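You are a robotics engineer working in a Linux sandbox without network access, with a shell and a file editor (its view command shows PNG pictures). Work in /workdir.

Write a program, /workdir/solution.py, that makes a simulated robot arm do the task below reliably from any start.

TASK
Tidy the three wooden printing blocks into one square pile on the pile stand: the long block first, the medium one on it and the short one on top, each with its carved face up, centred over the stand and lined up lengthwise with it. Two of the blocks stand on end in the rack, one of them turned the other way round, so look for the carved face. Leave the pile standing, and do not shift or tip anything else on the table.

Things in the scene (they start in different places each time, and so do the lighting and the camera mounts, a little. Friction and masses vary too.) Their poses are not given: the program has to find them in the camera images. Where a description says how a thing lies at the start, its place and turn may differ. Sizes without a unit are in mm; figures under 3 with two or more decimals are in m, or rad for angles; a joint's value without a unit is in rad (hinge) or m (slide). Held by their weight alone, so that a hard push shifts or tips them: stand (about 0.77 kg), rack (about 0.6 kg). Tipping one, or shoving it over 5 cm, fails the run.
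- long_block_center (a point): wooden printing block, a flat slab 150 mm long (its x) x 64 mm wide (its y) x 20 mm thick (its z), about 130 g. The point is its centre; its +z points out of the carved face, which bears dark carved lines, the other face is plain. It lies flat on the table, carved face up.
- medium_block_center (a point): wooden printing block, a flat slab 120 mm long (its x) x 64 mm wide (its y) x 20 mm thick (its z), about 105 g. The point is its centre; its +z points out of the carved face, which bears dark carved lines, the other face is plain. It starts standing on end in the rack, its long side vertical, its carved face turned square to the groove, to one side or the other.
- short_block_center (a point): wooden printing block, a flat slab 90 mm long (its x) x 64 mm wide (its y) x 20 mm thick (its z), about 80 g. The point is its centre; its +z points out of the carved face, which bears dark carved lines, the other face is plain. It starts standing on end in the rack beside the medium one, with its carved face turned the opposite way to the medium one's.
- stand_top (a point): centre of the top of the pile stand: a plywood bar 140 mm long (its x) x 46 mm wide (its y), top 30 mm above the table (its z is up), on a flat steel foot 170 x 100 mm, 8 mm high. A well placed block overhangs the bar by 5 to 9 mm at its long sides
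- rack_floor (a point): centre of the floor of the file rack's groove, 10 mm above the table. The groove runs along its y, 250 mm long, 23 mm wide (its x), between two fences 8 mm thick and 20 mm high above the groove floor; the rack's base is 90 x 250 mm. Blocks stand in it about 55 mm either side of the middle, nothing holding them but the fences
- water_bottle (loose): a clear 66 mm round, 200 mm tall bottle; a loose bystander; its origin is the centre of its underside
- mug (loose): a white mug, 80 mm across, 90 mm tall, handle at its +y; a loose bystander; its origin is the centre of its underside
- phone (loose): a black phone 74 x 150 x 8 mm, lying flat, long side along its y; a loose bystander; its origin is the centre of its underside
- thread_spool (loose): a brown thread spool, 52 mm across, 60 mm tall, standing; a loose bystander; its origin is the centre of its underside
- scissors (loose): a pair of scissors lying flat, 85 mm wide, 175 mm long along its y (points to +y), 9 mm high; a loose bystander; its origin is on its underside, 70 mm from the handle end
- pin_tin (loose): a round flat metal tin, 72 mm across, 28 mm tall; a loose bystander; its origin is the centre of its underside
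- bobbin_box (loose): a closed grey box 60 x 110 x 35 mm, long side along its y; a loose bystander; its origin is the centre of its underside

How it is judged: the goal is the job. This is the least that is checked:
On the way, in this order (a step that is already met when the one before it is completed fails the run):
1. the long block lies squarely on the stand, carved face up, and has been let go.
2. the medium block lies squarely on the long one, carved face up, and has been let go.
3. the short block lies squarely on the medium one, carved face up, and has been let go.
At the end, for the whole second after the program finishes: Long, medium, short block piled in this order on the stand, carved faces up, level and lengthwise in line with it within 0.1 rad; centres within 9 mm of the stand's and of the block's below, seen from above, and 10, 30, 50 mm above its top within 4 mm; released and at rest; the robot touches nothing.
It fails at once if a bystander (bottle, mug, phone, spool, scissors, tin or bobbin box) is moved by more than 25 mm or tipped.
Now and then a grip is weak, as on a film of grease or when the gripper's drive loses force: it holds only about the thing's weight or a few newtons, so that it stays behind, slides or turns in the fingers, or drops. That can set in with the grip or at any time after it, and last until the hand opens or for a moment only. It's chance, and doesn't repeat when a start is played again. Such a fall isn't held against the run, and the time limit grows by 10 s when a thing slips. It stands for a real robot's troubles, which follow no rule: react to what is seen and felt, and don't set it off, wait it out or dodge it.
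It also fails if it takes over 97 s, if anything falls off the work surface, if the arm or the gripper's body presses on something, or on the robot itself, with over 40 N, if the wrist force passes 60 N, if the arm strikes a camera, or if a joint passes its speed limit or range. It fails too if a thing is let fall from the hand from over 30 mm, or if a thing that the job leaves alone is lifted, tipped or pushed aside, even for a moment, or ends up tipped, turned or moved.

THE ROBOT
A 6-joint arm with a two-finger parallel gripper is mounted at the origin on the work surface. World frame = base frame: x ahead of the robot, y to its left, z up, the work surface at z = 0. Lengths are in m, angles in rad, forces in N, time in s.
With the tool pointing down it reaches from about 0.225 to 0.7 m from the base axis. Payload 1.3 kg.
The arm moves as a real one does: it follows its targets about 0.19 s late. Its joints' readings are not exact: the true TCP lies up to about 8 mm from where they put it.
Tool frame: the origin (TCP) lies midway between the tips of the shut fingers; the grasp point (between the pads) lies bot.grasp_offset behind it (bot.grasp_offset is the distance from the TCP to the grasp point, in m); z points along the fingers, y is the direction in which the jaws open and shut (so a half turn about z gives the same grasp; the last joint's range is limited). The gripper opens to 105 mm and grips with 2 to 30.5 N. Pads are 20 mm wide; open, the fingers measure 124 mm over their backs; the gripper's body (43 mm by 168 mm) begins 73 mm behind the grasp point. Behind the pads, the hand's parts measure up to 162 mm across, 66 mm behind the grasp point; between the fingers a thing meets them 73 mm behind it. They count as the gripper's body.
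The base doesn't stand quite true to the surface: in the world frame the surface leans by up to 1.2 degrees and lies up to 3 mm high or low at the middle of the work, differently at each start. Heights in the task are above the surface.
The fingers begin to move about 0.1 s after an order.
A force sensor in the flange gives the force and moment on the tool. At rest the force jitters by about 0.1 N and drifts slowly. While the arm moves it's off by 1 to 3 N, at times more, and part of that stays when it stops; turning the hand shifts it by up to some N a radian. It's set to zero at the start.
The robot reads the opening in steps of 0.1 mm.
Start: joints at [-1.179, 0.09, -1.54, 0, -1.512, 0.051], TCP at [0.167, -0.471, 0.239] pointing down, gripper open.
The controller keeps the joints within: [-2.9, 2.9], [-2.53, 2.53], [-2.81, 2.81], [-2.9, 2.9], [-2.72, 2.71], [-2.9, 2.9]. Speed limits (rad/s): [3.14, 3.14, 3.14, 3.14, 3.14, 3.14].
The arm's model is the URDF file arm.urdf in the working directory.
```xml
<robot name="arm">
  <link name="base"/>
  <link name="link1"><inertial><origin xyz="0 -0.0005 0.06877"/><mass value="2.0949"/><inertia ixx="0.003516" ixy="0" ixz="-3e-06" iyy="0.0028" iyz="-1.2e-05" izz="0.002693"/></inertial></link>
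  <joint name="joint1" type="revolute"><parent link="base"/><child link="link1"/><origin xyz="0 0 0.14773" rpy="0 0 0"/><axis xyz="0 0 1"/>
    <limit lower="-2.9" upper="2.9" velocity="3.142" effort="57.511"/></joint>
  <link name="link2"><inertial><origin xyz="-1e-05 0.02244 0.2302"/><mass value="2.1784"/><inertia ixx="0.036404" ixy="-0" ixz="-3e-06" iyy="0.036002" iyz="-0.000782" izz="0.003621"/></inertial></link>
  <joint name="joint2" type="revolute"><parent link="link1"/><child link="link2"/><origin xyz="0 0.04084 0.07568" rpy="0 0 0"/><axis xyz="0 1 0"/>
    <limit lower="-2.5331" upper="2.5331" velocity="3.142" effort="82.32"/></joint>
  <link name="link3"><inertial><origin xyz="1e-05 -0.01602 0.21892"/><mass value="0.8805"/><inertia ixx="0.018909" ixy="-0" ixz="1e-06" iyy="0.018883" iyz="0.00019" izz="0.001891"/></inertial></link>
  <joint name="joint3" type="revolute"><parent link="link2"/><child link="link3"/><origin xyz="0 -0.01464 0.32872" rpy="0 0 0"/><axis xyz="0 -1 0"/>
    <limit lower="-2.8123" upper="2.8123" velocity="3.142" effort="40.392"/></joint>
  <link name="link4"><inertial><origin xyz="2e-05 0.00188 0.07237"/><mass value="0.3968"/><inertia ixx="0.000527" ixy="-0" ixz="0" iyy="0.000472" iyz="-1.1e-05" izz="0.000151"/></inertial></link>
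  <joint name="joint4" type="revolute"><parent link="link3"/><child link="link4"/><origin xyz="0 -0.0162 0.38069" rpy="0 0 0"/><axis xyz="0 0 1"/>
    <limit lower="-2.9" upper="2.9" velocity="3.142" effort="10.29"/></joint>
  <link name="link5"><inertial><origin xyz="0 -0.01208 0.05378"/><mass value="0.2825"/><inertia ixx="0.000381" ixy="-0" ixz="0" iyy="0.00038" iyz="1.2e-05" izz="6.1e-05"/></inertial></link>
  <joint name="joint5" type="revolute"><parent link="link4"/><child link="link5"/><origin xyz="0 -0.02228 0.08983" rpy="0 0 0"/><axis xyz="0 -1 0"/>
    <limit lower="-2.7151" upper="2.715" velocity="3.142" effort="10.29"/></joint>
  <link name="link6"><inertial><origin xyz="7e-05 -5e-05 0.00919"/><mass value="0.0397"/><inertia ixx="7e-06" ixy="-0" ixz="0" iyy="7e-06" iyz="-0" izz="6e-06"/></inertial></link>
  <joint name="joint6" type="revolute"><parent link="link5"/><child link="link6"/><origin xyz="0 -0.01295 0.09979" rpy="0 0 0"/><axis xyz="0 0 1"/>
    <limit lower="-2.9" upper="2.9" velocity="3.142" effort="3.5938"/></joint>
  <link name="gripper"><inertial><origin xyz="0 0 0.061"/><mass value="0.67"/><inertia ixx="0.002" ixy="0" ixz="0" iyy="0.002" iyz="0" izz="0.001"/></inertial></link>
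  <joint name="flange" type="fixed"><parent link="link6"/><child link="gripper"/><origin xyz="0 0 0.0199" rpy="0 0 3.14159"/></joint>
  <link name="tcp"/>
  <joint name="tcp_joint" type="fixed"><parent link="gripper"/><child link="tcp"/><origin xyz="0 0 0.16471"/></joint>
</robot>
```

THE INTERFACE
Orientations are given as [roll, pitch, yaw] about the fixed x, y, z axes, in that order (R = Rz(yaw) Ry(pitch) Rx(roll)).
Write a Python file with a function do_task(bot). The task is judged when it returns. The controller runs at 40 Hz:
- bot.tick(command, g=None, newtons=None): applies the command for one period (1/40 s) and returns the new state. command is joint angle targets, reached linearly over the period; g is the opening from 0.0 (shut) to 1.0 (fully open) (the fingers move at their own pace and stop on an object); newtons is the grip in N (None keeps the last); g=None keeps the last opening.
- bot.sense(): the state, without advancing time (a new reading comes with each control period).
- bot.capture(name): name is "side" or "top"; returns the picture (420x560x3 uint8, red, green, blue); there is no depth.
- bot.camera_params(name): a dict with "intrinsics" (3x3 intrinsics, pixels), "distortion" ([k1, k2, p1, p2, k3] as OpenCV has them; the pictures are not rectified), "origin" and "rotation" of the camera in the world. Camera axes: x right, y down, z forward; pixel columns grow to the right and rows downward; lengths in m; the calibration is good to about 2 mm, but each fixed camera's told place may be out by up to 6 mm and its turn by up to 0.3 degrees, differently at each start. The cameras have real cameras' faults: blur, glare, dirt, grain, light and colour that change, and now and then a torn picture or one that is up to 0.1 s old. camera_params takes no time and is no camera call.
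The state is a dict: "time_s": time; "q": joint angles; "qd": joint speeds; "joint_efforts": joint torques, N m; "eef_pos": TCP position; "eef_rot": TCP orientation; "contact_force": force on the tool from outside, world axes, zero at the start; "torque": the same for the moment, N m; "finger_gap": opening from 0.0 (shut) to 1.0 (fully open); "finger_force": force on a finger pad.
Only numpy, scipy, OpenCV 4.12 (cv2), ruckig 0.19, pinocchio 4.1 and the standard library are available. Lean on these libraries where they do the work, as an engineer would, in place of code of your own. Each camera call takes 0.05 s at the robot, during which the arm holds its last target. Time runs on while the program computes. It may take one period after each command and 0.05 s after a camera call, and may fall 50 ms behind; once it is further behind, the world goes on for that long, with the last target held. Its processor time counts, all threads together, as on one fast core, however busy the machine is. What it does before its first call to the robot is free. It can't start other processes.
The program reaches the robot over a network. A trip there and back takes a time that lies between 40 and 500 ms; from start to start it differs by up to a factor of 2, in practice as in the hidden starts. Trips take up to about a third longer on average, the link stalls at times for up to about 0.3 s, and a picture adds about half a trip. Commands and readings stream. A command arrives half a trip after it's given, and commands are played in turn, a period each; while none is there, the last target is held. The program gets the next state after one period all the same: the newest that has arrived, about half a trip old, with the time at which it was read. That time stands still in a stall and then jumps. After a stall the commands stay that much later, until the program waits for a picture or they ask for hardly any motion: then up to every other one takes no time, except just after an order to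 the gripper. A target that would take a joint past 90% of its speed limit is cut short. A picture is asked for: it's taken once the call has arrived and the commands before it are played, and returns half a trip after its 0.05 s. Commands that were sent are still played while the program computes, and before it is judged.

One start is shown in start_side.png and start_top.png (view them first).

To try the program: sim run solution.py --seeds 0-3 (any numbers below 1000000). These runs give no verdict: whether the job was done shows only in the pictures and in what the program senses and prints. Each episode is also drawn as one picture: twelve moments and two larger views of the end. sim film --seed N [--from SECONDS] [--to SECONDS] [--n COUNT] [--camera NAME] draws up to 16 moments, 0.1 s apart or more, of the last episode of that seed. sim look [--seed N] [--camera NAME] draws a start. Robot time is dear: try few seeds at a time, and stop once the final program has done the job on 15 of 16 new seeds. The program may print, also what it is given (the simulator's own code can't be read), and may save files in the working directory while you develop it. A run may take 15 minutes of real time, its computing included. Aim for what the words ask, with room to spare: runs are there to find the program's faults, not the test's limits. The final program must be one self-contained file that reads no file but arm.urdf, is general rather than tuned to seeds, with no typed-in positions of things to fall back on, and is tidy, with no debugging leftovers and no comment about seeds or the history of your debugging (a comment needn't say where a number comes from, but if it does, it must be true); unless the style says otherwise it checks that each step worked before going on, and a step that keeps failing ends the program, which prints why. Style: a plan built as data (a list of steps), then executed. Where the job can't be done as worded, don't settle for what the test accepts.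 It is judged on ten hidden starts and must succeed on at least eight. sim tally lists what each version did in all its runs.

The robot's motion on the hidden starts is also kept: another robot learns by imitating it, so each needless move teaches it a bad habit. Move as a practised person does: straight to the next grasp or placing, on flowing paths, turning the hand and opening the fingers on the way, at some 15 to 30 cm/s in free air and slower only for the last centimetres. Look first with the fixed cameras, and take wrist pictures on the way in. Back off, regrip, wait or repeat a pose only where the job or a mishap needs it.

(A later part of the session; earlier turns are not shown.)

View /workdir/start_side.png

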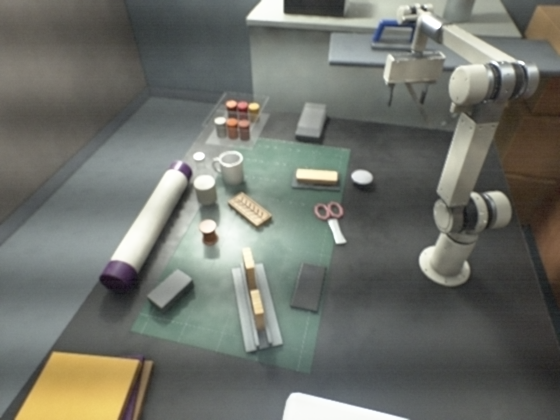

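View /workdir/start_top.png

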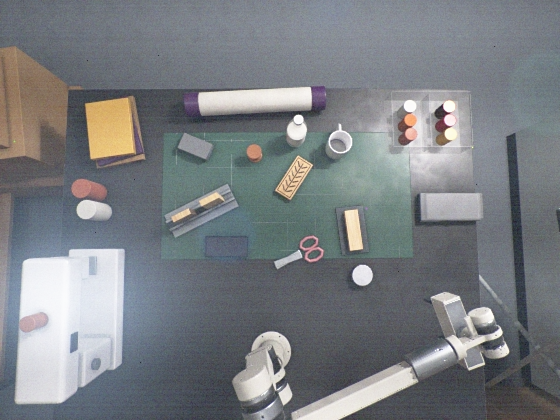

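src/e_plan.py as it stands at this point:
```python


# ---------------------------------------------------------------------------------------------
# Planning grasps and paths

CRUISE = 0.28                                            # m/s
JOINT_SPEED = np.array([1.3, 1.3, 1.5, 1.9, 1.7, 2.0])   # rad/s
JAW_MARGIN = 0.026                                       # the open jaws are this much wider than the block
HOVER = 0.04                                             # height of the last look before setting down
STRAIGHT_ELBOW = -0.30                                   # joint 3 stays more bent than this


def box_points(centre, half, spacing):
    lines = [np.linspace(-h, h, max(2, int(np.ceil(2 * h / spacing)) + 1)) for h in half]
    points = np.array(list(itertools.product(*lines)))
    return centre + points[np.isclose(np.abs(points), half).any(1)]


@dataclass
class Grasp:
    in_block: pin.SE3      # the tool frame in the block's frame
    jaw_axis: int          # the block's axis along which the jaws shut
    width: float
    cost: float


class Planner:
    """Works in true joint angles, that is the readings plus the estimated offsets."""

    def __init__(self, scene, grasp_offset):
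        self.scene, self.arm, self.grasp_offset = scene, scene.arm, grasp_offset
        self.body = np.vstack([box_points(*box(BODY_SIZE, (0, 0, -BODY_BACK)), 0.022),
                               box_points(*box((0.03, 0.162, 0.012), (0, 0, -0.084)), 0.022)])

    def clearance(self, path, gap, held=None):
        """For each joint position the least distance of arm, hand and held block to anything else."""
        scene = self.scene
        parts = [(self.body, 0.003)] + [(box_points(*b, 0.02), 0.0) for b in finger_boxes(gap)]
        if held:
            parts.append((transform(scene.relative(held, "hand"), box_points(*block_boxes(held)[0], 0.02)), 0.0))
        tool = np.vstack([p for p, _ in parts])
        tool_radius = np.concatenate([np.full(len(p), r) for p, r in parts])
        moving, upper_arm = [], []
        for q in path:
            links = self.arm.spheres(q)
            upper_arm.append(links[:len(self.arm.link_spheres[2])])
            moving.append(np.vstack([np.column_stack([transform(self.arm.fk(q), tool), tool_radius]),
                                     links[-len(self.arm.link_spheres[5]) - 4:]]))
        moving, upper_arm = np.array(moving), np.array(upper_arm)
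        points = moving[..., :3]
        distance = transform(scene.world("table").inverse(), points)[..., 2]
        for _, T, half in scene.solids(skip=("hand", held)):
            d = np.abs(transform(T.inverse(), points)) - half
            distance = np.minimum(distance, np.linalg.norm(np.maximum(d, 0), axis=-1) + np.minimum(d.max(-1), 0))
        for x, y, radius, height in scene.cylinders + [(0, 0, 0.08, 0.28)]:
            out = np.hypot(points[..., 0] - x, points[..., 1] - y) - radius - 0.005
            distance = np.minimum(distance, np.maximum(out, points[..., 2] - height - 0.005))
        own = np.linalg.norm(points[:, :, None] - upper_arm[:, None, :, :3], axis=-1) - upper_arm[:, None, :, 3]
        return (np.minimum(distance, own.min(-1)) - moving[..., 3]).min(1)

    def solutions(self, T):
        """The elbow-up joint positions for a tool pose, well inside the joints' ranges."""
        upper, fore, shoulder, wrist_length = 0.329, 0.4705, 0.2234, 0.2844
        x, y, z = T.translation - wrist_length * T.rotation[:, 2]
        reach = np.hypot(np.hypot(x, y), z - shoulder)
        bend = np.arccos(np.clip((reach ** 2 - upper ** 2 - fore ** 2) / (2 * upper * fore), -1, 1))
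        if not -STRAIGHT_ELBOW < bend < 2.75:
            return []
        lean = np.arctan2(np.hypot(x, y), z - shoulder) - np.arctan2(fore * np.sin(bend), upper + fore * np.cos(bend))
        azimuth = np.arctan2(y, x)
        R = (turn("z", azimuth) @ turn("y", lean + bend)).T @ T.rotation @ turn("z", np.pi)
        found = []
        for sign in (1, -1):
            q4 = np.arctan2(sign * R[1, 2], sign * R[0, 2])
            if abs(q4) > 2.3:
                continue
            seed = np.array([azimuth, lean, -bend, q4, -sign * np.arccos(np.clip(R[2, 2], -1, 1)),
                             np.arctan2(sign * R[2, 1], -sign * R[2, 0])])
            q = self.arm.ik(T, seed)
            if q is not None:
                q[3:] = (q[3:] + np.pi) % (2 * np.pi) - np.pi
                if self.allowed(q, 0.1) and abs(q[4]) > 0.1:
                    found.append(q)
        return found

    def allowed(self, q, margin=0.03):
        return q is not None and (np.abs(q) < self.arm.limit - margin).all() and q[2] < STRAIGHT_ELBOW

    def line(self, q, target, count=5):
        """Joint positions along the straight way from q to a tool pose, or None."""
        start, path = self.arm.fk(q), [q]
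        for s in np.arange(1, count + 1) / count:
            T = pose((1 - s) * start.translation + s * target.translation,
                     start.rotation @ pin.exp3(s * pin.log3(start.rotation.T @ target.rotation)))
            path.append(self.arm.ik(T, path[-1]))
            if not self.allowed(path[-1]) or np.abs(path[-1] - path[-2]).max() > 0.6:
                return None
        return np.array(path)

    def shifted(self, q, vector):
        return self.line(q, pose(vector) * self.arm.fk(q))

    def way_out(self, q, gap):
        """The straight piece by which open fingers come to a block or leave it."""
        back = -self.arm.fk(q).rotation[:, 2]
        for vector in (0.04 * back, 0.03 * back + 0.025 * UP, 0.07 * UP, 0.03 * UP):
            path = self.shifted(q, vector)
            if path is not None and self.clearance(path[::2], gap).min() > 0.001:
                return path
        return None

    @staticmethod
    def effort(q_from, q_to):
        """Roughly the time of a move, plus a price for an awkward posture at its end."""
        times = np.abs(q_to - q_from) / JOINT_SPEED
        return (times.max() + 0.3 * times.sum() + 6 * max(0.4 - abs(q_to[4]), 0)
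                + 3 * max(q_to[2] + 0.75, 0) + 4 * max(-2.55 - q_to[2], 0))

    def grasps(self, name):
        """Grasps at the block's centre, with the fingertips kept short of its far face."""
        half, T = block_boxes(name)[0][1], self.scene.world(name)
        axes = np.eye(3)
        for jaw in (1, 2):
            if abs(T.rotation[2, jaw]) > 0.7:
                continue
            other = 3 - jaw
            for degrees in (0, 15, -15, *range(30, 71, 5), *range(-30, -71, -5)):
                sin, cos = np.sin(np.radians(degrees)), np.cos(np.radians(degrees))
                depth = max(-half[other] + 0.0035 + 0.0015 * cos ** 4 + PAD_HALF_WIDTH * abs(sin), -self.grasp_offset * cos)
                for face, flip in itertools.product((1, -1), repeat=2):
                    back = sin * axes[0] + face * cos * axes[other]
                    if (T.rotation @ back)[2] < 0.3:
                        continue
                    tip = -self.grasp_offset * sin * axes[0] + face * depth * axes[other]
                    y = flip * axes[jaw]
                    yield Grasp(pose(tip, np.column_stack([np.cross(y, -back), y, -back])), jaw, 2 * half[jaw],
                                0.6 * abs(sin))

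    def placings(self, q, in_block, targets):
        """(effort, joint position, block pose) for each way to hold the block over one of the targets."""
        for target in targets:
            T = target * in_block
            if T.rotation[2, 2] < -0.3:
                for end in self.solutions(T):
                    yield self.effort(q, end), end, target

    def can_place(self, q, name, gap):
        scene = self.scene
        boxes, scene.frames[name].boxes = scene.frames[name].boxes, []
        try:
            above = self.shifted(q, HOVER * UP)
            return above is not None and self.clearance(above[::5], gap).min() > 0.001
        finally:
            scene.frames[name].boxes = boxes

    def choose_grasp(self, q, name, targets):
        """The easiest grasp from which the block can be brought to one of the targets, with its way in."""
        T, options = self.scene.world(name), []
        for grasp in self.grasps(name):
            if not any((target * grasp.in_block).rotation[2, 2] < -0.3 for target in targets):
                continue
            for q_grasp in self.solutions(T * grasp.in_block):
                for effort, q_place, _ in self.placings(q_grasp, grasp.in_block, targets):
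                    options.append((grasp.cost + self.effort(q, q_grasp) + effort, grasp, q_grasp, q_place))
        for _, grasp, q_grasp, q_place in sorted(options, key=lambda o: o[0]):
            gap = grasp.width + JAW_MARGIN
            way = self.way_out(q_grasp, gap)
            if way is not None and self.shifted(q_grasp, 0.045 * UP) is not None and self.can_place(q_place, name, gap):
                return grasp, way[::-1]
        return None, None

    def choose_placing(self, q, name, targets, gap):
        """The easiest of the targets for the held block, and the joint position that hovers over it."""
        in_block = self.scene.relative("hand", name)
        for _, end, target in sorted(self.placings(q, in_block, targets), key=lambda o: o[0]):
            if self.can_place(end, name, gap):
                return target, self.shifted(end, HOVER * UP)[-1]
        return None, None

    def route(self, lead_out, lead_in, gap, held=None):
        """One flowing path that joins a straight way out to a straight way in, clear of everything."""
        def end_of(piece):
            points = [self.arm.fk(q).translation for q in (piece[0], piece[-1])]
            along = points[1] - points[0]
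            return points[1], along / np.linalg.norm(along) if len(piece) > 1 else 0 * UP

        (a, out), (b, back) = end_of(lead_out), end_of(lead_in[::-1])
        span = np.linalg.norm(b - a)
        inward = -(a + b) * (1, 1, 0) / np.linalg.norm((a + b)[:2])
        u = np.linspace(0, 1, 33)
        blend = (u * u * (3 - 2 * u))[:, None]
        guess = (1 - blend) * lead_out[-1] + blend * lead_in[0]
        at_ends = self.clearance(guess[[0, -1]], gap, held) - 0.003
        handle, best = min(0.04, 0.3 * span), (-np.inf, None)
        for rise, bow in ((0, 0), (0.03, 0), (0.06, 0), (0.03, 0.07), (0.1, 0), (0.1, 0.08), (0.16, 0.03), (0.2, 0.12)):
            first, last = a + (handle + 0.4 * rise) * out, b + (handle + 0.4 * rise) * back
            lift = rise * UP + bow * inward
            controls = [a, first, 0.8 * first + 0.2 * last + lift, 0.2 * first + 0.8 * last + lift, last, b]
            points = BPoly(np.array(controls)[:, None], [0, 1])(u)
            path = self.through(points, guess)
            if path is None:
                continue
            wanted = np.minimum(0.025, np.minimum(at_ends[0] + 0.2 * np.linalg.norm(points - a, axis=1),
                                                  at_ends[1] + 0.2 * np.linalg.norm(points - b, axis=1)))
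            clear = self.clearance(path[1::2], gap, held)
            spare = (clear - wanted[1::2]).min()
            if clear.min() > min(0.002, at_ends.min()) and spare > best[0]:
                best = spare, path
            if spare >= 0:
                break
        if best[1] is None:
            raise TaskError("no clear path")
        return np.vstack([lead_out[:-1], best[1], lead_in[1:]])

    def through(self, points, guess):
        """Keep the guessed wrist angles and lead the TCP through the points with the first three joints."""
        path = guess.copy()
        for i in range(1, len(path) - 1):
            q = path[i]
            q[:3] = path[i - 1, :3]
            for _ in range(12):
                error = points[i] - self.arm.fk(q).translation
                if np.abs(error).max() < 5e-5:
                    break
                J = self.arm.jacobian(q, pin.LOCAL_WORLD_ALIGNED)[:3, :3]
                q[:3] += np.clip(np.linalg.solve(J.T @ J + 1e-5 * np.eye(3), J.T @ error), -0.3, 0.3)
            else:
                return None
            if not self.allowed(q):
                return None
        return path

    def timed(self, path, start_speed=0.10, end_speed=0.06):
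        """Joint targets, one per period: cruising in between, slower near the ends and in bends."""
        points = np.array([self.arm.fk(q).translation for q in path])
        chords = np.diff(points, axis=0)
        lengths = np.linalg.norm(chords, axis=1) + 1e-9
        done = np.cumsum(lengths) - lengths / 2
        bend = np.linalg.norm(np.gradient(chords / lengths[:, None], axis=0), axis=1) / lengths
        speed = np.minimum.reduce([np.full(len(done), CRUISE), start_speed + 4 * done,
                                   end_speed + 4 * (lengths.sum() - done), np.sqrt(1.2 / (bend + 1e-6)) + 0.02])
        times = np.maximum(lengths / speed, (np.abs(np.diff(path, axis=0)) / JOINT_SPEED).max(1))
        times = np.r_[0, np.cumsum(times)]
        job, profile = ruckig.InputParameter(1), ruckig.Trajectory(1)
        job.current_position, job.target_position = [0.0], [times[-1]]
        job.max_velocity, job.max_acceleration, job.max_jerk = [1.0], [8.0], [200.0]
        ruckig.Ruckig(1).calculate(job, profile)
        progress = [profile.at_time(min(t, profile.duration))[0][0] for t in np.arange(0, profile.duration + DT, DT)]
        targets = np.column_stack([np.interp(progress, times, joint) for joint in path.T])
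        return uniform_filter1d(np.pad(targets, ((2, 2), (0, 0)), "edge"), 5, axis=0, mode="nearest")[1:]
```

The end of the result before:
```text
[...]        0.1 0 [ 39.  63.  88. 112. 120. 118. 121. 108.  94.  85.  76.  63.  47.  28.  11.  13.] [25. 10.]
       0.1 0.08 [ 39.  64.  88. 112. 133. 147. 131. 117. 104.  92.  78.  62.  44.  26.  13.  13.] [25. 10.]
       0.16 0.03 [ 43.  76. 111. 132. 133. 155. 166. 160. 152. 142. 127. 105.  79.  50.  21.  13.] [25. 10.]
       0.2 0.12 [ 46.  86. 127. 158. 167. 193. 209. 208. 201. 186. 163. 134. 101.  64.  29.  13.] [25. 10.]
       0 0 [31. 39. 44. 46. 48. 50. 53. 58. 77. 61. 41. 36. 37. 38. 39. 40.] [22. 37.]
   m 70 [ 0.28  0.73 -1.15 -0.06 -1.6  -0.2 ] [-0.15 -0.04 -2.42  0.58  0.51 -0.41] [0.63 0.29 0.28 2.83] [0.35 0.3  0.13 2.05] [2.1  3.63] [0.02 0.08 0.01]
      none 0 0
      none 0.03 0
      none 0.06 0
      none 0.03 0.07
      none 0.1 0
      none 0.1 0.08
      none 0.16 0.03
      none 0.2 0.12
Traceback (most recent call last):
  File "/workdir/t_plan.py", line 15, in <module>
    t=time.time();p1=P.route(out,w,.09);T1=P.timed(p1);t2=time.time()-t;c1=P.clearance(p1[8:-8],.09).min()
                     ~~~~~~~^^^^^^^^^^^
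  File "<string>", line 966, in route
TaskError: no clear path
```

```bash
cd /workdir; export OMP_NUM_THREADS=1; python3 - <<'E'
s=open('src/e_plan.py').read()
a=s.index('    def way_out');b=s.index('    @staticmethod\n    def effort')
s=s[:a]+'''    def way_out(self, q, gap):
        """The straight piece by which open fingers leave a block, until nothing is between them."""
        back = -self.arm.fk(q).rotation[:, 2]
        slant = (back + UP) / np.linalg.norm(back + UP)
        for direction in (back, slant, UP)[int(back[2] < 0.7):]:
            path = [q]
            while len(path) < 12:
                step = self.line(path[-1], pose(0.01 * direction) * self.arm.fk(path[-1]), 1)
                if step is None or not self.allowed(step[1], 0.12):
                    break
                path.append(step[1])
                if len(path) > 3 and self.clearance(path[-1:], 0.0)[0] > 0.013:
                    if self.clearance(path[::2], gap).min() > 0.001:
                        return np.array(path)
                    break
        return None

'''+s[b:]
a=s.index('        handle, best =');b=s.index('            points = BPoly')
s=s[:a]+'''        handle, best = min(0.03, 0.3 * span), (-np.inf, None)
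        for rise_out, rise_in, bow in ARCS:
            first, last = a + (handle + 0.3 * rise_out) * out, b + (handle + 0.3 * rise_in) * back
            controls = [a, first, 0.8 * first + 0.2 * last + rise_out * UP + bow * inward,
                        0.2 * first + 0.8 * last + rise_in * UP + bow * inward, last, b]
'''+s[b:]
s=s.replace("np.minimum(0.025, np.minimum(at_ends[0] + 0.2 *","np.minimum(0.02, np.minimum(at_ends[0] + 0.1 *").replace("at_ends[1] + 0.2 *","at_ends[1] + 0.1 *")
s=s.replace("\n\ndef box_points","""
# Arcs to try for a move, flattest first: rise near the start, rise near the end, bow towards the base.
ARCS = [(0, 0, 0), (0, 0.04, 0), (0.04, 0, 0), (0, 0.08, 0), (0.08, 0, 0), (0.06, 0.06, 0), (0.03, 0.03, 0.07),
        (0.03, 0.03, -0.05), (0.03, 0.14, 0), (0.14, 0.03, 0), (0.12, 0.12, 0), (0.1, 0.1, 0.08), (0.2, 0.2, 0.12)]


def box_points""",1)
open('src/e_plan.py','w').write(s)
E
python3 t_plan.py; python3 t_plan.py flip | grep -v ' l '
```

```text
0
   l 0 [-0.55  0.48 -1.6   0.01 -1.07 -0.3 ] [-0.28  0.36 -1.59  0.01 -1.2   0.16] [0.43 0.41 0.24 2.1 ] [0.21 0.17 0.08 1.35] [4.13 4.  ] [0.02 0.01 0.01]
   m 70 [ 0.28  0.73 -1.15 -0.06 -1.6  -0.2 ] [-0.15 -0.04 -2.42  0.58  0.51 -0.41] [0.46 0.29 0.17 2.27] [0.35 0.3  0.12 2.02] [1.87 3.44] [0.02 0.01 0.01]
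   s 30 [ 0.39  0.01 -2.45 -0.22  0.37  0.17] [-0.23 -0.05 -2.04 -0.17 -0.65 -2.81] [0.5  0.39 0.15 2.4 ] [0.44 0.39 0.12 2.27] [1.37 2.91] [0.02 0.04 0.01]
1
   l 0 [-0.58  0.51 -1.55 -0.01 -1.09 -0.58] [-0.23  0.36 -1.58 -0.   -1.21  0.11] [0.42 0.4  0.24 2.05] [0.25 0.21 0.08 1.53] [4.11 2.41] [0.02 0.01 0.01]
   m 70 [ 0.23  0.57 -1.38 -0.06 -1.54 -0.17] [-0.14 -0.06 -2.43  0.41  0.48 -0.3 ] [0.39 0.23 0.16 2.05] [0.28 0.23 0.12 1.93] [1.87 3.32] [0.02 0.01 0.01]
   s 65 [ 0.42 -0.07 -2.2  -0.   -0.59  0.01] [-0.16 -0.17 -2.39  0.67  0.25  2.56] [0.47 0.34 0.15 2.27] [0.39 0.35 0.12 2.02] [1.76 3.5 ] [0.02 0.06 0.01]
2
   l 0 [-0.57  0.79 -1.14  0.01 -1.21  0.3 ] [-0.06  0.33 -1.62  0.01 -1.19  0.14] [0.48 0.46 0.24 2.27] [0.38 0.34 0.08 1.98] [4.17 3.64] [0.02 0.01 0.01]
   m 70 [ 0.43  0.68 -1.2   0.11 -1.58  0.3 ] [ 0.05 -0.07 -2.45  0.5   0.51 -0.35] [0.45 0.3  0.17 2.23] [0.43 0.3  0.2  2.2 ] [1.87 3.23] [0.02 0.01 0.07]
   s 30 [ 0.42 -0.03 -2.42  0.79  0.39 -0.58] [-0.09  0.73 -1.05  0.07 -1.87  0.11] [0.31 0.19 0.12 1.8 ] [0.25 0.2  0.14 1.95] [2.22 2.37] [0.02 0.01 0.02]
3
   l 0 [-0.57  0.59 -1.44  0.01 -1.11 -0.07] [-0.14  0.42 -1.5   0.   -1.21 -0.26] [0.44 0.43 0.24 2.15] [0.31 0.26 0.08 1.73] [4.16 2.57] [0.01 0.01 0.01]
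   m 70 [ 0.29  0.81 -1.02 -0.02 -1.65 -0.04] [-0.36  0.09 -2.38 -0.77  0.67  0.48] [0.42 0.25 0.17 2.12] [0.3  0.25 0.12 2.12] [1.87 3.48] [0.01 0.01 0.01]
   s 60 [ 0.52  0.17 -1.99 -0.22 -0.46  0.36] [-0.41 -0.04 -2.2   1.59 -0.45  1.27] [0.47 0.36 0.12 2.3 ] [0.41 0.36 0.12 2.08] [2.31 3.49] [0.01 0.01 0.01]
4
   l 0 [-0.62  0.54 -1.5  -0.01 -1.1   0.48] [-0.14  0.61 -1.24 -0.01 -1.29  0.29] [0.41 0.39 0.24 2.02] [0.56 0.31 0.23 2.58] [4.12 1.97] [0.02 0.01 0.09]
   m 70 [ 0.45  0.99 -0.75  0.06 -1.75  0.19] [ 0.01  0.22 -2.11  0.86  0.54 -0.64] [0.55 0.39 0.16 2.58] [0.52 0.39 0.2  2.53] [1.86 2.3 ] [0.01 0.03 0.08]
   s 30 [ 0.33  0.22 -2.18  0.23  0.31 -0.19] [-0.06  0.23 -1.75 -0.29 -0.69 -2.61] [0.38 0.28 0.12 2.  ] [0.33 0.29 0.12 1.88] [2.75 1.91] [0.02 0.01 0.01]
5
   l 15 [-0.16  0.54 -1.51  0.22 -1.27  0.78] [-0.56  0.67 -1.18 -0.07 -1.54 -0.29] [0.62 0.6  0.24 2.8 ] [0.36 0.31 0.08 1.9 ] [4.09 3.97] [0.03 0.01 0.01]
   m 70 [ 0.27  0.92 -0.85  0.01 -1.71 -0.  ] [-0.96  0.15 -2.19  1.96 -0.72 -2.35] [0.67 0.52 0.17 3.03] [0.57 0.52 0.12 2.62] [1.87 2.83] [0.01 0.01 0.01]
   s 60 [ 0.49  0.26 -1.88 -0.22 -0.49 -2.75] [-0.89  0.03 -2.13  1.51 -0.54 -1.85] [0.7  0.61 0.12 3.15] [0.66 0.61 0.12 2.95] [2.28 3.5 ] [0.02 0.01 0.01]
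6
   l 0 [-0.04  0.33 -1.78  0.01 -1.02  0.15] [-0.48  0.51 -1.39  0.01 -1.24 -0.2 ] [0.62 0.6  0.24 2.8 ] [0.31 0.27 0.08 1.73] [4.17 3.97] [0.02 0.01 0.01]
   m 70 [ 0.24  0.87 -0.93  0.03 -1.69  0.06] [-0.63  0.15 -2.31 -0.6   0.61  0.4 ] [0.59 0.44 0.17 2.75] [0.49 0.44 0.13 2.4 ] [1.87 2.98] [0.01 0.01 0.01]
   s 60 [ 0.5   0.25 -1.9  -0.33 -0.5   0.57] [-0.7   0.03 -2.13  1.65 -0.36  1.28] [0.64 0.54 0.12 2.93] [0.59 0.55 0.12 2.73] [2.3  3.48] [0.02 0.01 0.01]
7
   l 0 [-0.62  0.6  -1.42 -0.01 -1.13  0.29] [-0.12  0.25 -1.72 -0.   -1.18  0.14] [0.42 0.4  0.24 2.05] [0.35 0.3  0.08 1.85] [4.12 3.82] [0.02 0.01 0.01]
   m 70 [ 0.36  0.82 -1.02 -0.03 -1.66 -0.09] [ 0.   -0.19 -2.54  0.56  0.48 -0.42] [0.44 0.27 0.16 2.23] [0.33 0.28 0.12 2.08] [1.87 3.29] [0.01 0.01 0.01]
   s 30 [ 0.6   0.11 -2.29  0.4   0.32 -0.31] [-0.15  0.64 -1.19  0.06 -1.84  0.11] [0.48 0.37 0.15 2.38] [0.42 0.37 0.12 2.1 ] [1.36 2.24] [0.02 0.05 0.01]
8
   l 0 [-0.5   0.59 -1.43 -0.   -1.12 -0.01] [-0.14  0.22 -1.75 -0.   -1.17  0.16] [0.47 0.45 0.24 2.25] [0.28 0.23 0.08 1.6 ] [4.12 4.  ] [0.01 0.01 0.01]
   m 70 [ 0.26  0.52 -1.45  0.   -1.53  0.01] [-0.01 -0.22 -2.56  0.62  0.48 -0.46] [0.39 0.2  0.18 2.02] [0.26 0.21 0.12 1.9 ] [1.87 3.13] [0.02 0.02 0.01]
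0
   m 35 [-0.02  0.03 -2.22  1.61 -0.41  1.24] [-0.22 -0.06 -2.13 -0.27 -0.48  0.43] [0.4  0.29 0.14 2.05] [0.34 0.29 0.13 1.85] [2.39 2.6 ] [0.02 0.01 0.01]
   s 70 [ 0.44  0.69 -1.24 -0.01 -1.56 -0.04] [-0.16 -0.11 -2.41  0.65  0.45 -0.49] [0.51 0.39 0.13 2.5 ] [0.44 0.4  0.12 2.23] [2.29 3.09] [0.01 0.01 0.01]
1
   m 35 [-0.09 -0.15 -2.39  1.54 -0.4   1.3 ] [-0.18 -0.06 -2.13 -0.19 -0.49  0.29] [0.34 0.23 0.14 1.9 ] [0.28 0.23 0.13 1.62] [2.39 2.18] [0.02 0.01 0.01]
   s 70 [ 0.42  0.55 -1.45  0.   -1.51  0.  ] [-0.15 -0.13 -2.43  0.46  0.41 -0.37] [0.46 0.34 0.13 2.3 ] [0.39 0.35 0.12 2.05] [2.3  2.96] [0.01 0.01 0.01]
2
   m 60 [ 0.6   0.06 -2.08 -0.45 -0.56  0.83] [-0.   -0.15 -2.36  0.98  0.2   2.27] [0.45 0.3  0.16 2.2 ] [0.43 0.3  0.2  2.1 ] [2.35 3.7 ] [0.02 0.03 0.07]
   s 70 [ 0.27  0.63 -1.31  0.06 -1.53  0.15] [ 0.05 -0.14 -2.45  0.56  0.44 -0.42] [0.32 0.19 0.13 2.23] [0.25 0.21 0.12 1.88] [2.34 2.25] [0.02 0.01 0.01]
3
   m 60 [ 0.27  0.14 -1.96  0.06 -0.5  -0.11] [-0.42  0.01 -2.21  1.7  -0.46  1.15] [0.35 0.25 0.13 1.9 ] [0.3  0.25 0.12 1.68] [2.12 3.19] [0.02 0.01 0.01]
   s 70 [ 0.46  0.83 -1.02  0.04 -1.63  0.12] [-0.37  0.03 -2.39 -0.83  0.64  0.54] [0.49 0.36 0.13 2.43] [0.41 0.37 0.12 2.18] [2.33 3.56] [0.01 0.01 0.01]
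4
   m 60 [ 0.54  0.28 -1.84 -0.28 -0.55  0.48] [-0.05  0.16 -2.03  1.38  0.33  1.96] [0.5  0.39 0.14 2.43] [0.51 0.39 0.2  2.38] [2.16 2.29] [0.02 0.01 0.07]
   s 70 [ 0.3   0.97 -0.82  0.01 -1.71  0.04] [ 0.01  0.17 -2.1   0.93  0.51 -0.72] [0.41 0.28 0.13 2.5 ] [0.34 0.29 0.12 2.1 ] [2.34 2.64] [0.01 0.01 0.01]
5
   m 60 [ 0.27  0.22 -1.88  0.01 -0.52 -0.01] [-0.9   0.08 -2.13  1.6  -0.54  1.19] [0.6  0.51 0.13 2.8 ] [0.56 0.51 0.12 2.62] [2.14 3.43] [0.01 0.01 0.01]
   s 70 [ 0.42  0.95 -0.83  0.06 -1.7   0.14] [-0.88  0.09 -2.32 -1.    0.7   0.64] [0.74 0.61 0.13 3.3 ] [0.66 0.62 0.12 3.  ] [2.3  3.54] [0.01 0.01 0.01]
6
   m 60 [ 0.27  0.18 -1.93 -0.08 -0.5   0.15] [-0.71  0.07 -2.14  1.78 -0.38  1.13] [0.53 0.43 0.13 2.53] [0.49 0.44 0.13 2.35] [2.08 3.42] [0.02 0.01 0.01]
   s 70 [ 0.4   0.92 -0.87  0.08 -1.68  0.21] [-0.64  0.09 -2.31 -0.65  0.57  0.46] [0.67 0.54 0.13 3.05] [0.6  0.55 0.12 2.75] [2.31 3.58] [0.01 0.01 0.01]
7
   m 65 [ 0.32  0.19 -1.88  0.1  -0.65 -0.2 ] [-0.02 -0.25 -2.51  0.76  0.32  2.51] [0.37 0.27 0.14 1.98] [0.32 0.27 0.12 2.02] [1.98 3.45] [0.04 0.01 0.01]
   s 70 [ 0.53  0.81 -1.05  0.03 -1.63  0.07] [-0.   -0.28 -2.54  0.65  0.4  -0.52] [0.5  0.37 0.13 2.58] [0.42 0.38 0.12 2.2 ] [2.06 3.05] [0.01 0.01 0.01]
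8
   m 65 [ 0.26 -0.11 -2.19 -0.01 -0.62  0.03] [-0.03 -0.27 -2.52  0.83  0.33  2.45] [0.34 0.2  0.15 1.85] [0.26 0.21 0.12 1.88] [2.04 3.36] [0.02 0.01 0.01]
   s 70 [ 0.44  0.55 -1.43  0.06 -1.51  0.17] [-0.01 -0.3  -2.56  0.72  0.41 -0.58] [0.46 0.31 0.16 2.35] [0.37 0.32 0.12 2.  ] [1.32 2.84] [0.01 0.07 0.01]
9
   m 70 [ 0.56  0.04 -2.05 -0.24 -0.77  0.64] [-1.1   0.23 -2.07  1.56 -1.03  0.91] [0.68 0.55 0.15 3.05] [0.66 0.55 0.2  2.9 ] [1.87 2.02] [0.02 0.01 0.07]
   s 45 [ 0.2   0.9  -1.06  0.11 -1.97  0.15] [-0.45  0.92 -0.9  -0.39 -2.02  2.6 ] [0.56 0.45 0.11 2.68] [0.5  0.45 0.12 2.4 ] [2.76 2.63] [0.01 0.01 0.01]
10
   m 70 [ 0.49  0.15 -1.92 -0.16 -0.75  0.45] [-1.07  0.45 -1.79  1.54 -1.01  0.99] [0.74 0.62 0.15 3.28] [0.72 0.62 0.2  3.12] [1.87 1.97] [0.02 0.01 0.07]
   s 50 [ 0.21  1.01 -0.84  0.05 -1.99  0.07] [-0.95  0.32 -1.7   1.01 -0.87 -1.6 ] [0.65 0.51 0.14 2.98] [0.56 0.51 0.12 2.6 ] [1.94 3.17] [0.01 0.04 0.01]
11
   m 60 [ 0.49  0.15 -1.97 -0.11 -0.5   0.19] [-0.06 -0.09 -2.43 -2.15 -0.39 -0.77] [0.43 0.33 0.13 2.18] [0.46 0.34 0.2  2.2 ] [2.1 3. ] [0.02 0.01 0.07]
   s 70 [ 0.29  0.87 -0.98 -0.04 -1.65 -0.09] [ 0.08 -0.07 -2.36  1.02  0.57 -0.76] [0.4  0.24 0.15 2.43] [0.29 0.25 0.12 2.08] [2.46 2.78] [0.01 0.01 0.01]
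Traceback (most recent call last):
  File "/workdir/t_plan.py", line 15, in <module>
    t=time.time();p1=P.route(out,w,.09);T1=P.timed(p1);t2=time.time()-t;c1=P.clearance(p1[8:-8],.09).min()
                     ~~~~~~~^^^^^^^^^^^
  File "<string>", line 978, in route
TaskError: no clear path
```

```bash
cd /workdir; export OMP_NUM_THREADS=1; cp src/e_plan.py /tmp/e.py; sed -i 's/^            spare = (clear - wanted\[1::2\]).min()/&; print("      ",rise_in,bow,(clear*1e3).round(),(at_ends*1e3).round())/; s/^            path = self.through(points, guess)/&; path is None and print("      none",rise_in,bow,guess[[0,-1]])/' src/e_plan.py; python3 t_plan.py 2>&1 | tail -16; cp /tmp/e.py src/e_plan.py
```

```text
      none 0.14 0 [[ 0.02 -0.28 -2.63  0.66  0.5  -0.49]
 [ 0.59 -0.47 -2.58  1.62  0.28 -1.45]]
      none 0.03 0 [[ 0.02 -0.28 -2.63  0.66  0.5  -0.49]
 [ 0.59 -0.47 -2.58  1.62  0.28 -1.45]]
      none 0.12 0 [[ 0.02 -0.28 -2.63  0.66  0.5  -0.49]
 [ 0.59 -0.47 -2.58  1.62  0.28 -1.45]]
      none 0.1 0.08 [[ 0.02 -0.28 -2.63  0.66  0.5  -0.49]
 [ 0.59 -0.47 -2.58  1.62  0.28 -1.45]]
      none 0.2 0.12 [[ 0.02 -0.28 -2.63  0.66  0.5  -0.49]
 [ 0.59 -0.47 -2.58  1.62  0.28 -1.45]]
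Traceback (most recent call last):
  File "/workdir/t_plan.py", line 15, in <module>
    t=time.time();p1=P.route(out,w,.09);T1=P.timed(p1);t2=time.time()-t;c1=P.clearance(p1[8:-8],.09).min()
                     ~~~~~~~^^^^^^^^^^^
  File "<string>", line 978, in route
TaskError: no clear path
```

```bash
cd /workdir; export OMP_NUM_THREADS=1; python3 - <<'E'
s=open('src/e_plan.py').read()
a=s.index('    def through');b=s.index('    def timed')
s=s[:a]+'''    def through(self, points, guess):
        """Keep the guessed wrist angles and lead the TCP through the points with the first three joints.

        Where the elbow would stretch or fold too far, the TCP passes as near as it can.
        """
        path = guess.copy()
        folded, stretched = min(-2.65, *guess[[0, -1], 2]), max(-0.45, *guess[[0, -1], 2])
        for i in range(1, len(path) - 1):
            q, n = path[i], 3
            q[:3] = path[i - 1, :3]
            for _ in range(12):
                J = self.arm.jacobian(q, pin.LOCAL_WORLD_ALIGNED)[:3, :n]
                step = np.linalg.solve(J.T @ J + 1e-5 * np.eye(n), J.T @ (points[i] - self.arm.fk(q).translation))
                q[:n] += np.clip(step, -0.3, 0.3)
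                if not folded <= q[2] <= stretched:
                    q[2], n = np.clip(q[2], folded, stretched), 2
                elif np.abs(step).max() < 1e-3:
                    break
            if not self.allowed(q):
                return None
        return path

'''+s[b:]
open('src/e_plan.py','w').write(s)
E
python3 t_plan.py | tail -16; cat > run.sh <<'E'
cd /workdir; cat src/[a-f]_*.py src/z_dev.py $2 > dev.py; sim run dev.py --seeds $1
E
sh run.sh 0-1
```

```text
8
   l 0 [-0.5   0.59 -1.43 -0.   -1.12 -0.01] [-0.14  0.22 -1.75 -0.   -1.17  0.16] [0.47 0.45 0.24 2.25] [0.28 0.23 0.08 1.6 ] [4.12 4.  ] [0.01 0.01 0.01]
   m 70 [ 0.26  0.52 -1.45  0.   -1.53  0.01] [-0.01 -0.22 -2.56  0.62  0.48 -0.46] [0.39 0.2  0.18 2.02] [0.26 0.21 0.12 1.9 ] [1.87 3.13] [0.02 0.03 0.01]
   s 30 [ 0.63 -0.13 -2.5   0.96  0.4  -0.73] [-0.08 -0.2  -2.17 -0.18 -0.67 -2.82] [0.7  0.31 0.32 3.2 ] [0.4  0.32 0.16 2.  ] [0.27 2.07] [0.02 0.1  0.04]
9
   l 0 [-0.12  0.44 -1.65 -0.01 -1.06  0.12] [-0.61  0.38 -1.55 -0.01 -1.21 -0.65] [0.6  0.58 0.24 2.73] [0.32 0.28 0.08 1.78] [4.1 4. ] [0.03 0.01 0.01]
   m 45 [ 0.35  0.95 -0.94  0.22 -2.01  0.31] [-0.45  0.94 -0.91 -0.39 -1.99  2.62] [0.66 0.55 0.13 3.  ] [0.76 0.56 0.27 3.28] [2.55 3.2 ] [0.02 0.02 0.14]
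   s 55 [ 0.36 -0.18 -2.39 -0.47 -0.39  0.69] [-1.    0.08 -2.01  1.17 -0.87  1.36] [0.58 0.45 0.14 2.73] [0.5  0.45 0.12 2.38] [2.76 3.5 ] [0.03 0.02 0.01]
10
   l 15 [-0.23  0.5  -1.58  0.05 -1.33  0.16] [-0.58  0.82 -0.98 -0.16 -1.57 -0.63] [0.55 0.52 0.24 2.53] [0.34 0.29 0.08 1.83] [4. 4.] [0.02 0.01 0.01]
   m 55 [ 0.36  0.96 -0.86  0.14 -1.92  0.23] [-0.98  0.36 -1.74  1.18 -0.87 -1.78] [0.74 0.62 0.14 3.28] [0.72 0.62 0.2  3.12] [2.28 1.92] [0.01 0.01 0.07]
   s 70 [ 0.25  0.12 -1.98 -0.05 -0.7   0.15] [-1.06  0.41 -1.79  1.52 -1.01  1.04] [0.63 0.51 0.13 2.9 ] [0.56 0.51 0.12 2.6 ] [2.33 3.52] [0.02 0.01 0.01]
11
   l 0 [-0.65  0.37 -1.73 -0.   -1.03  0.54] [-0.12  0.35 -1.6  -0.   -1.19  0.32] [0.38 0.36 0.24 1.9 ] [0.34 0.29 0.08 1.83] [4.17 2.32] [0.03 0.01 0.01]
   m 70 [ 0.45  0.83 -0.99  0.02 -1.66  0.07] [ 0.09 -0.01 -2.36  0.95  0.61 -0.66] [0.5  0.34 0.16 2.4 ] [0.46 0.34 0.2  2.33] [1.87 3.42] [0.01 0.01 0.07]
   s 30 [ 0.19  0.17 -2.29 -0.44  0.39  0.31] [-0.02 -0.04 -2.04 -0.33 -0.68 -2.52] [0.33 0.24 0.12 1.9 ] [0.29 0.25 0.12 2.15] [2.81 2.21] [0.02 0.01 0.01]
seed 0: ran (8.77 s, 0.68 s of it while the program computed)
  peaks (forces smoothed over 0.04 s; joint_speed as a share of its limit): {'wrist_N': 7.79, 'joint_speed': 0.24}
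  printed:
           survey {'hand': 0.9, 'stand': 0.91, 'rack': 0.91, 'long': 0.78, 'medium': 0.68, 'short': 0.75} [('top', np.float64(1.0), np.float64(54.730096443672664), np.float64(28.438837045570835), np.float32(-0.20262432), np.float32(-0.86014056)), ('side', np.float64(-1.0), np.float64(24.251894557266496), np.float64(15.754859942011535), np.float32(0.01704359), np.float32(-0.20791817))]
    [  0.8 s] pick long
           grasp pile [-0. -0. -1.] [-0.55  0.48 -1.6   0.01 -1.07 -0.3 ]
           look {'hand': 0.86, 'stand': 0.91, 'rack': 0.92, 'medium': 0.68, 'short': 0.73} play [ 0.1  0.3 -0.3  0.5 -0.5  0.6]
           grip 63.8 27.99797683954239 [-0.   0.3  0.5]
    [  4.0 s] place long
           hover pile [-0.28  0.35 -1.59  0.01 -1.2   0.16]
           in_hand long 0.002 [ 0.001 -0.     0.002  0.     0.015  0.   ] [-0.   0.4]
           look {'hand': 0.9, 'stand': 0.73, 'rack': 0.91, 'long': 0.74, 'medium': 0.68, 'short': 0.75} play [ 0.4 -0.  -0.2 -0.1 -0.6  0.6]
           moved [-0.0002  0.      0.0021  0.      0.0036 -0.0002] {1: (np.float32(0.04098243), np.float64(88.16237771066078)), -1: (0.0, 0.0)}
           landed True 1.3 [-0.0009 -0.0001  0.0013 -0.0003  0.0025 -0.0001]
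    Traceback (most recent call last):
      File "/workdir/dev.py", line 1463, in do_task
        try:_do(spy)
            ~~~^^^^^
      File "/workdir/dev.py", line 1442, in do_task
        job.run()
        ~~~~~~~^^
      File "/workdir/dev.py", line 1389, in run
        plan.extendleft(reversed(getattr(self, step.action)(step) or []))
                                 ~~~~~~~~~~~~~~~~~~~~~~~~~~^^^^^^
      File "/workdir/dev.py", line 1301, in place
        self.release(name, goal)
        ~~~~~~~~~~~~^^^^^^^^^^^^
      File "/workdir/dev.py", line 1347, in release
        self.rest(name, "stand" if goal == "pile" else "table", self.level_of(name) if goal == "pile" else None, 0.0015)
        ~~~~~~~~~^^^^^^^^^^^^^^^^^^^^^^^^^^^^^^^^^^^^^^^^^^^^^^^^^^^^^^^^^^^^^^^^^^^^^^^^^^^^^^^^^^^^^^^^^^^^^^^^^^^^^^^
      File "/workdir/dev.py", line 1363, in rest
        on_axis(up, (0.0003, None), (None, 0.003)))
        ~~~~~~~^^^^^^^^^^^^^^^^^^^^^^^^^^^^^^^^^^^
      File "/workdir/dev.py", line 1408, in on_axis
        return [pair[k != axis] for pair in (shift, spin) for k in range(3)]
                ~~~~^^^^^^^^^^^
    TypeError: tuple indices must be integers or slices, not numpy.bool
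    
    /workdir/runs/r_218573515.pkl
seed 1: ran (9.45 s, 0.68 s of it while the program computed)
  peaks (forces smoothed over 0.04 s; joint_speed as a share of its limit): {'wrist_N': 7.85, 'joint_speed': 0.28}
  printed:
           survey {'hand': 0.87, 'stand': 0.82, 'rack': 0.91, 'long': 0.85, 'medium': 0.87, 'short': 0.85} [('top', np.float64(1.0), np.float64(36.780448253732175), np.float64(19.20658669550903), np.float32(-0.084527016), np.float32(-1.1823115)), ('side', np.float64(-1.0), np.float64(30.529362056404352), np.float64(20.40961792971939), np.float32(0.20821142), np.float32(0.3700068))]
    [  1.0 s] pick long
           grasp pile [-0. -0. -1.] [-0.58  0.5  -1.55 -0.01 -1.09 -0.58]
           look {'hand': 0.59, 'stand': 0.8, 'rack': 0.91, 'medium': 0.9, 'short': 0.82} play [ 0.3 -0.2  0.  -0.2 -0.5  0.6]
           grip 63.8 27.992311120033264 [-0.5  0.2  1.1]
    [  4.3 s] place long
           hover pile [-0.23  0.36 -1.58 -0.   -1.21  0.09]
           in_hand long 0.0 [-0.001 -0.     0.    -0.     0.004  0.   ] [-0.    0.42]
           look {'hand': 0.97, 'stand': 0.62, 'rack': 0.91, 'long': 0.9, 'medium': 0.88, 'short': 0.85} play [ 0.2 -0.2 -0.1 -0.3 -0.4  1. ]
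           moved [ 0.0008  0.     -0.001  -0.0002  0.0159  0.    ] {1: (np.float32(0.043877196), np.float64(91.46711038064493)), -1: (0.0, 0.0)}
           landed True -0.5 [ 0.0011  0.0003 -0.0005 -0.0003 -0.0028  0.0006]
    Traceback (most recent call last):
      File "/workdir/dev.py", line 1463, in do_task
        try:_do(spy)
            ~~~^^^^^
      File "/workdir/dev.py", line 1442, in do_task
        job.run()
        ~~~~~~~^^
      File "/workdir/dev.py", line 1389, in run
        plan.extendleft(reversed(getattr(self, step.action)(step) or []))
                                 ~~~~~~~~~~~~~~~~~~~~~~~~~~^^^^^^
      File "/workdir/dev.py", line 1301, in place
        self.release(name, goal)
        ~~~~~~~~~~~~^^^^^^^^^^^^
      File "/workdir/dev.py", line 1347, in release
        self.rest(name, "stand" if goal == "pile" else "table", self.level_of(name) if goal == "pile" else None, 0.0015)
        ~~~~~~~~~^^^^^^^^^^^^^^^^^^^^^^^^^^^^^^^^^^^^^^^^^^^^^^^^^^^^^^^^^^^^^^^^^^^^^^^^^^^^^^^^^^^^^^^^^^^^^^^^^^^^^^^
      File "/workdir/dev.py", line 1363, in rest
        on_axis(up, (0.0003, None), (None, 0.003)))
        ~~~~~~~^^^^^^^^^^^^^^^^^^^^^^^^^^^^^^^^^^^
      File "/workdir/dev.py", line 1408, in on_axis
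        return [pair[k != axis] for pair in (shift, spin) for k in range(3)]
                ~~~~^^^^^^^^^^^
    TypeError: tuple indices must be integers or slices, not numpy.bool
    
    /workdir/runs/r_218574503.pkl
seed 0 drawn, picture: /workdir/pics/film_19_0.png
seed 1 drawn, picture: /workdir/pics/film_19_1.png
2 run
```

```bash
cd /workdir; export OMP_NUM_THREADS=1; wc -l src/*; python3 - <<'E'
s=open('src/e_plan.py').read()
a=s.index('    def through');b=s.index('    def timed')
s=s[:a]+'''    def through(self, points, guess):
        """Bend a path in joint space so that the TCP passes through the points, turned much as before.

        Where the elbow would stretch or fold too far, the TCP passes as near as it can.
        """
        path = guess.copy()
        folded, stretched = min(-2.65, *guess[[0, -1], 2]), max(-0.45, *guess[[0, -1], 2])
        weight = np.repeat((1.0, 0.003), 3)
        for i in range(1, len(path) - 1):
            q, rotation = path[i], self.arm.fk(guess[i]).rotation
            q += path[i - 1] - guess[i - 1]
            wanted, stiffness = guess[i].copy(), np.repeat((1e-5, 1e-3), 3)
            for _ in range(10):
                if not folded <= q[2] <= stretched:
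                    wanted[2], stiffness[2] = np.clip(q[2], folded, stretched), 1e3
                T, J = self.arm.fk(q), self.arm.jacobian(q, pin.LOCAL_WORLD_ALIGNED)
                error = np.concatenate([points[i] - T.translation, pin.log3(rotation @ T.rotation.T)])
                step = np.linalg.solve(J.T * weight @ J + np.diag(stiffness), J.T * weight @ error + stiffness * (wanted - q))
                q += np.clip(step, -0.3, 0.3)
                if np.abs(step).max() < 1e-3:
                    break
            if not self.allowed(q):
                return None
        return path

'''+s[b:]
open('src/e_plan.py','w').write(s)
s=open('src/f_job.py').read()
s=s.replace("pair[k != axis]","pair[int(k != axis)]")
open('src/f_job.py','w').write(s)
E
python3 t_plan.py | cut -c1-8,82-; python3 - <<'E'
import pickle,glob
d=pickle.load(open(sorted(glob.glob('runs/*'))[-1],'rb'))
for r in d['td']:print(*r)
E
```

```text
  220 src/a_model.py
  227 src/b_vision.py
  152 src/c_find.py
  155 src/d_search.py
  266 src/e_plan.py
  425 src/f_job.py
   21 src/z_dev.py
 1466 total
0
   l 0 [] [0.43 0.41 0.24 2.1 ] [0.21 0.17 0.08 1.35] [4.15 4.  ] [0.02 0.01 0.01]
   m 70 1] [0.46 0.29 0.17 2.27] [0.35 0.3  0.12 2.02] [1.87 3.34] [0.02 0.02 0.01]
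   s 30 1] [0.5  0.39 0.15 2.4 ] [0.44 0.39 0.12 2.27] [1.52 2.89] [0.02 0.1  0.01]
1
   l 0 [] [0.42 0.4  0.24 2.05] [0.25 0.21 0.08 1.53] [4.14 2.49] [0.02 0.01 0.01]
   m 70  ] [0.39 0.23 0.16 2.05] [0.28 0.23 0.12 1.9 ] [1.87 3.1 ] [0.02 0.02 0.01]
   s 65 6] [0.47 0.34 0.15 2.27] [0.39 0.35 0.12 2.02] [2.63 3.52] [0.02 0.06 0.01]
2
   l 0 [] [0.48 0.46 0.24 2.27] [0.38 0.34 0.08 1.98] [4.18 3.65] [0.02 0.01 0.01]
   m 70 5] [0.45 0.3  0.17 2.23] [0.43 0.3  0.2  2.2 ] [1.87 3.16] [0.02 0.02 0.08]
   s 30 1] [0.31 0.19 0.12 1.8 ] [0.25 0.2  0.13 1.98] [2.17 2.37] [0.02 0.01 0.02]
3
   l 0 [] [0.44 0.43 0.24 2.15] [0.31 0.26 0.08 1.73] [4.18 2.57] [0.02 0.01 0.01]
   m 70 8] [0.42 0.25 0.17 2.12] [0.3  0.25 0.12 2.1 ] [1.87 3.46] [0.01 0.01 0.01]
   s 60 7] [0.47 0.36 0.12 2.3 ] [0.41 0.36 0.12 2.08] [2.28 3.51] [0.02 0.01 0.01]
4
   l 0 [] [0.41 0.39 0.24 2.02] [0.56 0.31 0.23 2.58] [4.12 1.97] [0.02 0.01 0.1 ]
   m 70 4] [0.55 0.39 0.16 2.62] [0.52 0.39 0.21 2.43] [1.86 1.99] [0.01 0.05 0.09]
   s 30 1] [0.38 0.28 0.12 2.  ] [0.33 0.29 0.12 1.88] [2.75 1.98] [0.01 0.01 0.01]
5
   l 15 9] [0.62 0.6  0.24 2.8 ] [0.36 0.31 0.08 1.9 ] [4.07 3.97] [0.03 0.01 0.01]
   m 70 5] [0.67 0.52 0.17 3.03] [0.57 0.52 0.12 2.62] [1.87 2.58] [0.01 0.01 0.01]
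   s 60 5] [0.7  0.61 0.12 3.15] [0.66 0.61 0.12 2.95] [2.25 3.51] [0.02 0.01 0.01]
6
   l 0 [] [0.62 0.6  0.24 2.8 ] [0.31 0.27 0.08 1.73] [4.19 3.96] [0.02 0.01 0.01]
   m 70  ] [0.59 0.44 0.17 2.75] [0.49 0.44 0.13 2.4 ] [1.87 2.94] [0.01 0.01 0.01]
   s 60 8] [0.64 0.54 0.12 2.93] [0.59 0.55 0.12 2.73] [2.26 3.5 ] [0.02 0.01 0.01]
7
   l 0 [] [0.42 0.4  0.24 2.05] [0.35 0.3  0.08 1.85] [4.13 3.87] [0.02 0.01 0.01]
   m 70 2] [0.44 0.27 0.16 2.23] [0.33 0.28 0.12 2.05] [1.87 3.2 ] [0.01 0.01 0.01]
   s 30 1] [0.48 0.37 0.15 2.38] [0.42 0.37 0.12 2.12] [1.33 2.35] [0.02 0.12 0.01]
8
   l 0 [] [0.47 0.45 0.24 2.25] [0.28 0.23 0.08 1.6 ] [4.14 4.  ] [0.01 0.01 0.01]
   m 70 6] [0.37 0.2  0.16 1.95] [0.26 0.21 0.12 1.9 ] [1.85 2.92] [0.02 0.01 0.01]
   s 30 2] [0.68 0.31 0.29 3.23] [0.38 0.32 0.14 1.98] [0.47 1.99] [0.02 0.12 0.02]
9
   l 0 [] [0.6  0.58 0.24 2.73] [0.32 0.28 0.08 1.78] [4.12 4.  ] [0.02 0.01 0.01]
   m 45 2] [0.66 0.55 0.13 3.  ] [0.76 0.56 0.27 3.28] [2.62 3.13] [0.01 0.01 0.1 ]
   s 55 6] [0.58 0.45 0.14 2.75] [0.5  0.45 0.12 2.38] [2.71 3.53] [0.02 0.01 0.01]
10
   l 15 3] [0.55 0.52 0.24 2.53] [0.34 0.29 0.08 1.83] [3.99 4.  ] [0.02 0.01 0.01]
   m 55 8] [0.74 0.62 0.14 3.28] [0.72 0.62 0.2  3.12] [2.34 1.95] [0.01 0.01 0.08]
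   s 70 4] [0.63 0.51 0.13 2.9 ] [0.56 0.51 0.12 2.6 ] [2.32 3.54] [0.02 0.01 0.01]
11
   l 0 [] [0.38 0.36 0.24 1.9 ] [0.34 0.29 0.08 1.83] [4.15 2.42] [0.03 0.01 0.01]
   m 70 6] [0.5  0.34 0.16 2.4 ] [0.46 0.34 0.2  2.33] [1.87 3.39] [0.01 0.01 0.08]
   s 30 2] [0.33 0.24 0.12 1.93] [0.29 0.25 0.12 2.15] [2.79 2.16] [0.02 0.01 0.01]
td 0 32 [ 0.1 -0.5  0.1] 79.2 79.2
td 1 32 [-0.  -0.4  0.1] 79.2 79.1
td 2 32 [-0.1 -0.4  0.1] 79.2 78.7
td 3 32 [-0.2 -0.4 -0. ] 79.2 78.1
td 4 32 [-0.2 -0.2  0. ] 79.2 76.9
td 5 32 [-0.2 -0.2  0.2] 79.2 75.1
td 6 32 [-0.2 -0.1  0.2] 79.2 72.8
td 7 32 [-0.1 -0.1  0.1] 79.2 70.2
td 8 32 [ 0. -0.  0.] 79.2 67.3
td 9 32 [ 0.  0. -0.] 79.1 64.6
td 10 32 [0.  0.1 0. ] 79.1 62.1
td 11 32 [-0.1  0.3  0.1] 78.9 59.7
td 12 32 [-0.3  0.1  0. ] 78.7 57.7
td 13 32 [-0.3  0.1  0.2] 78.3 55.8
td 14 32 [-0.1  0.3  0.8] 77.7 54.0
td 15 32 [0.3 0.2 0.9] 76.5 52.5
td 16 32 [ 0.4 -0.3  0.7] 74.9 51.1
td 17 32 [ 0.5 -0.3  0.5] 72.8 49.8
td 18 32 [ 0.7 -0.3  0.2] 70.4 48.7
td 19 32 [ 0.4 -0.3  0.3] 67.9 47.7
td 20 32 [0.  0.4 0.6] 65.4 46.8
td 21 32 [-0.2  0.7  0.7] 63.0 45.9
td 22 32 [-0.2  0.7  0.2] 60.6 45.2
td 23 32 [-0.4  0.5 -0.6] 58.5 44.5
td 24 32 [-0.4 -0.  -0.6] 56.5 44.0
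td 25 32 [ 0.1 -0.4 -0.5] 54.7 43.5
td 26 32 [ 0.2 -0.4 -0.5] 53.2 43.1
td 27 32 [ 0.2 -0.5 -0.4] 51.7 42.6
td 28 32 [ 0.1 -0.5  0. ] 50.4 42.1
td 29 32 [-0.1 -0.3  0.3] 49.3 41.8
td 30 32 [-0.3 -0.3  0.4] 48.3 41.4
td 31 32 [-0.2 -0.4  0.4] 47.4 41.1
td 32 32 [ 0.  -0.4  0.4] 46.6 40.8
td 33 32 [ 0.1 -0.2  0.4] 45.8 40.5
td 34 32 [0.3 0.1 0.3] 45.2 40.1
td 35 32 [0.1 0.1 0.1] 44.5 39.8
td 36 32 [-0.1  0.1  0.1] 44.0 39.5
td 37 32 [-0.2  0.  -0.2] 43.5 39.2
td 38 32 [-0.   0.2 -0.3] 43.0 38.9
td 39 32 [-0.   0.1 -0.1] 42.6 38.5
td 40 32 [-0.   0.2 -0.2] 42.1 38.2
td 41 32 [ 0.2  0.4 -0.3] 41.8 37.9
td 42 32 [ 0.1  0.1 -0.1] 41.4 37.6
td 43 32 [ 0.2 -0.2  0.2] 41.0 37.2
td 44 32 [ 0.6 -0.   0.1] 40.7 36.9
td 45 32 [0.6 0.3 0.4] 40.4 36.6
td 46 32 [0.5 0.1 1.2] 40.2 36.3
td 47 32 [0.3 0.  1.8] 40.0 36.0
td 48 32 [0.1 0.5 2.3] 39.8 35.6
td 49 32 [-0.2  0.8  2.8] 39.7 35.3
td- [-0.8  0.8  5.1] 39.2
td- [-1.2  0.8  6.3] 39.2
td- [-1.5  0.7  7.4] 39.2
td- [-1.7  0.6  8.3] 39.2
td- [-1.7  0.6  8.8] 39.2
td- [-1.6  0.6  8.8] 39.2
```

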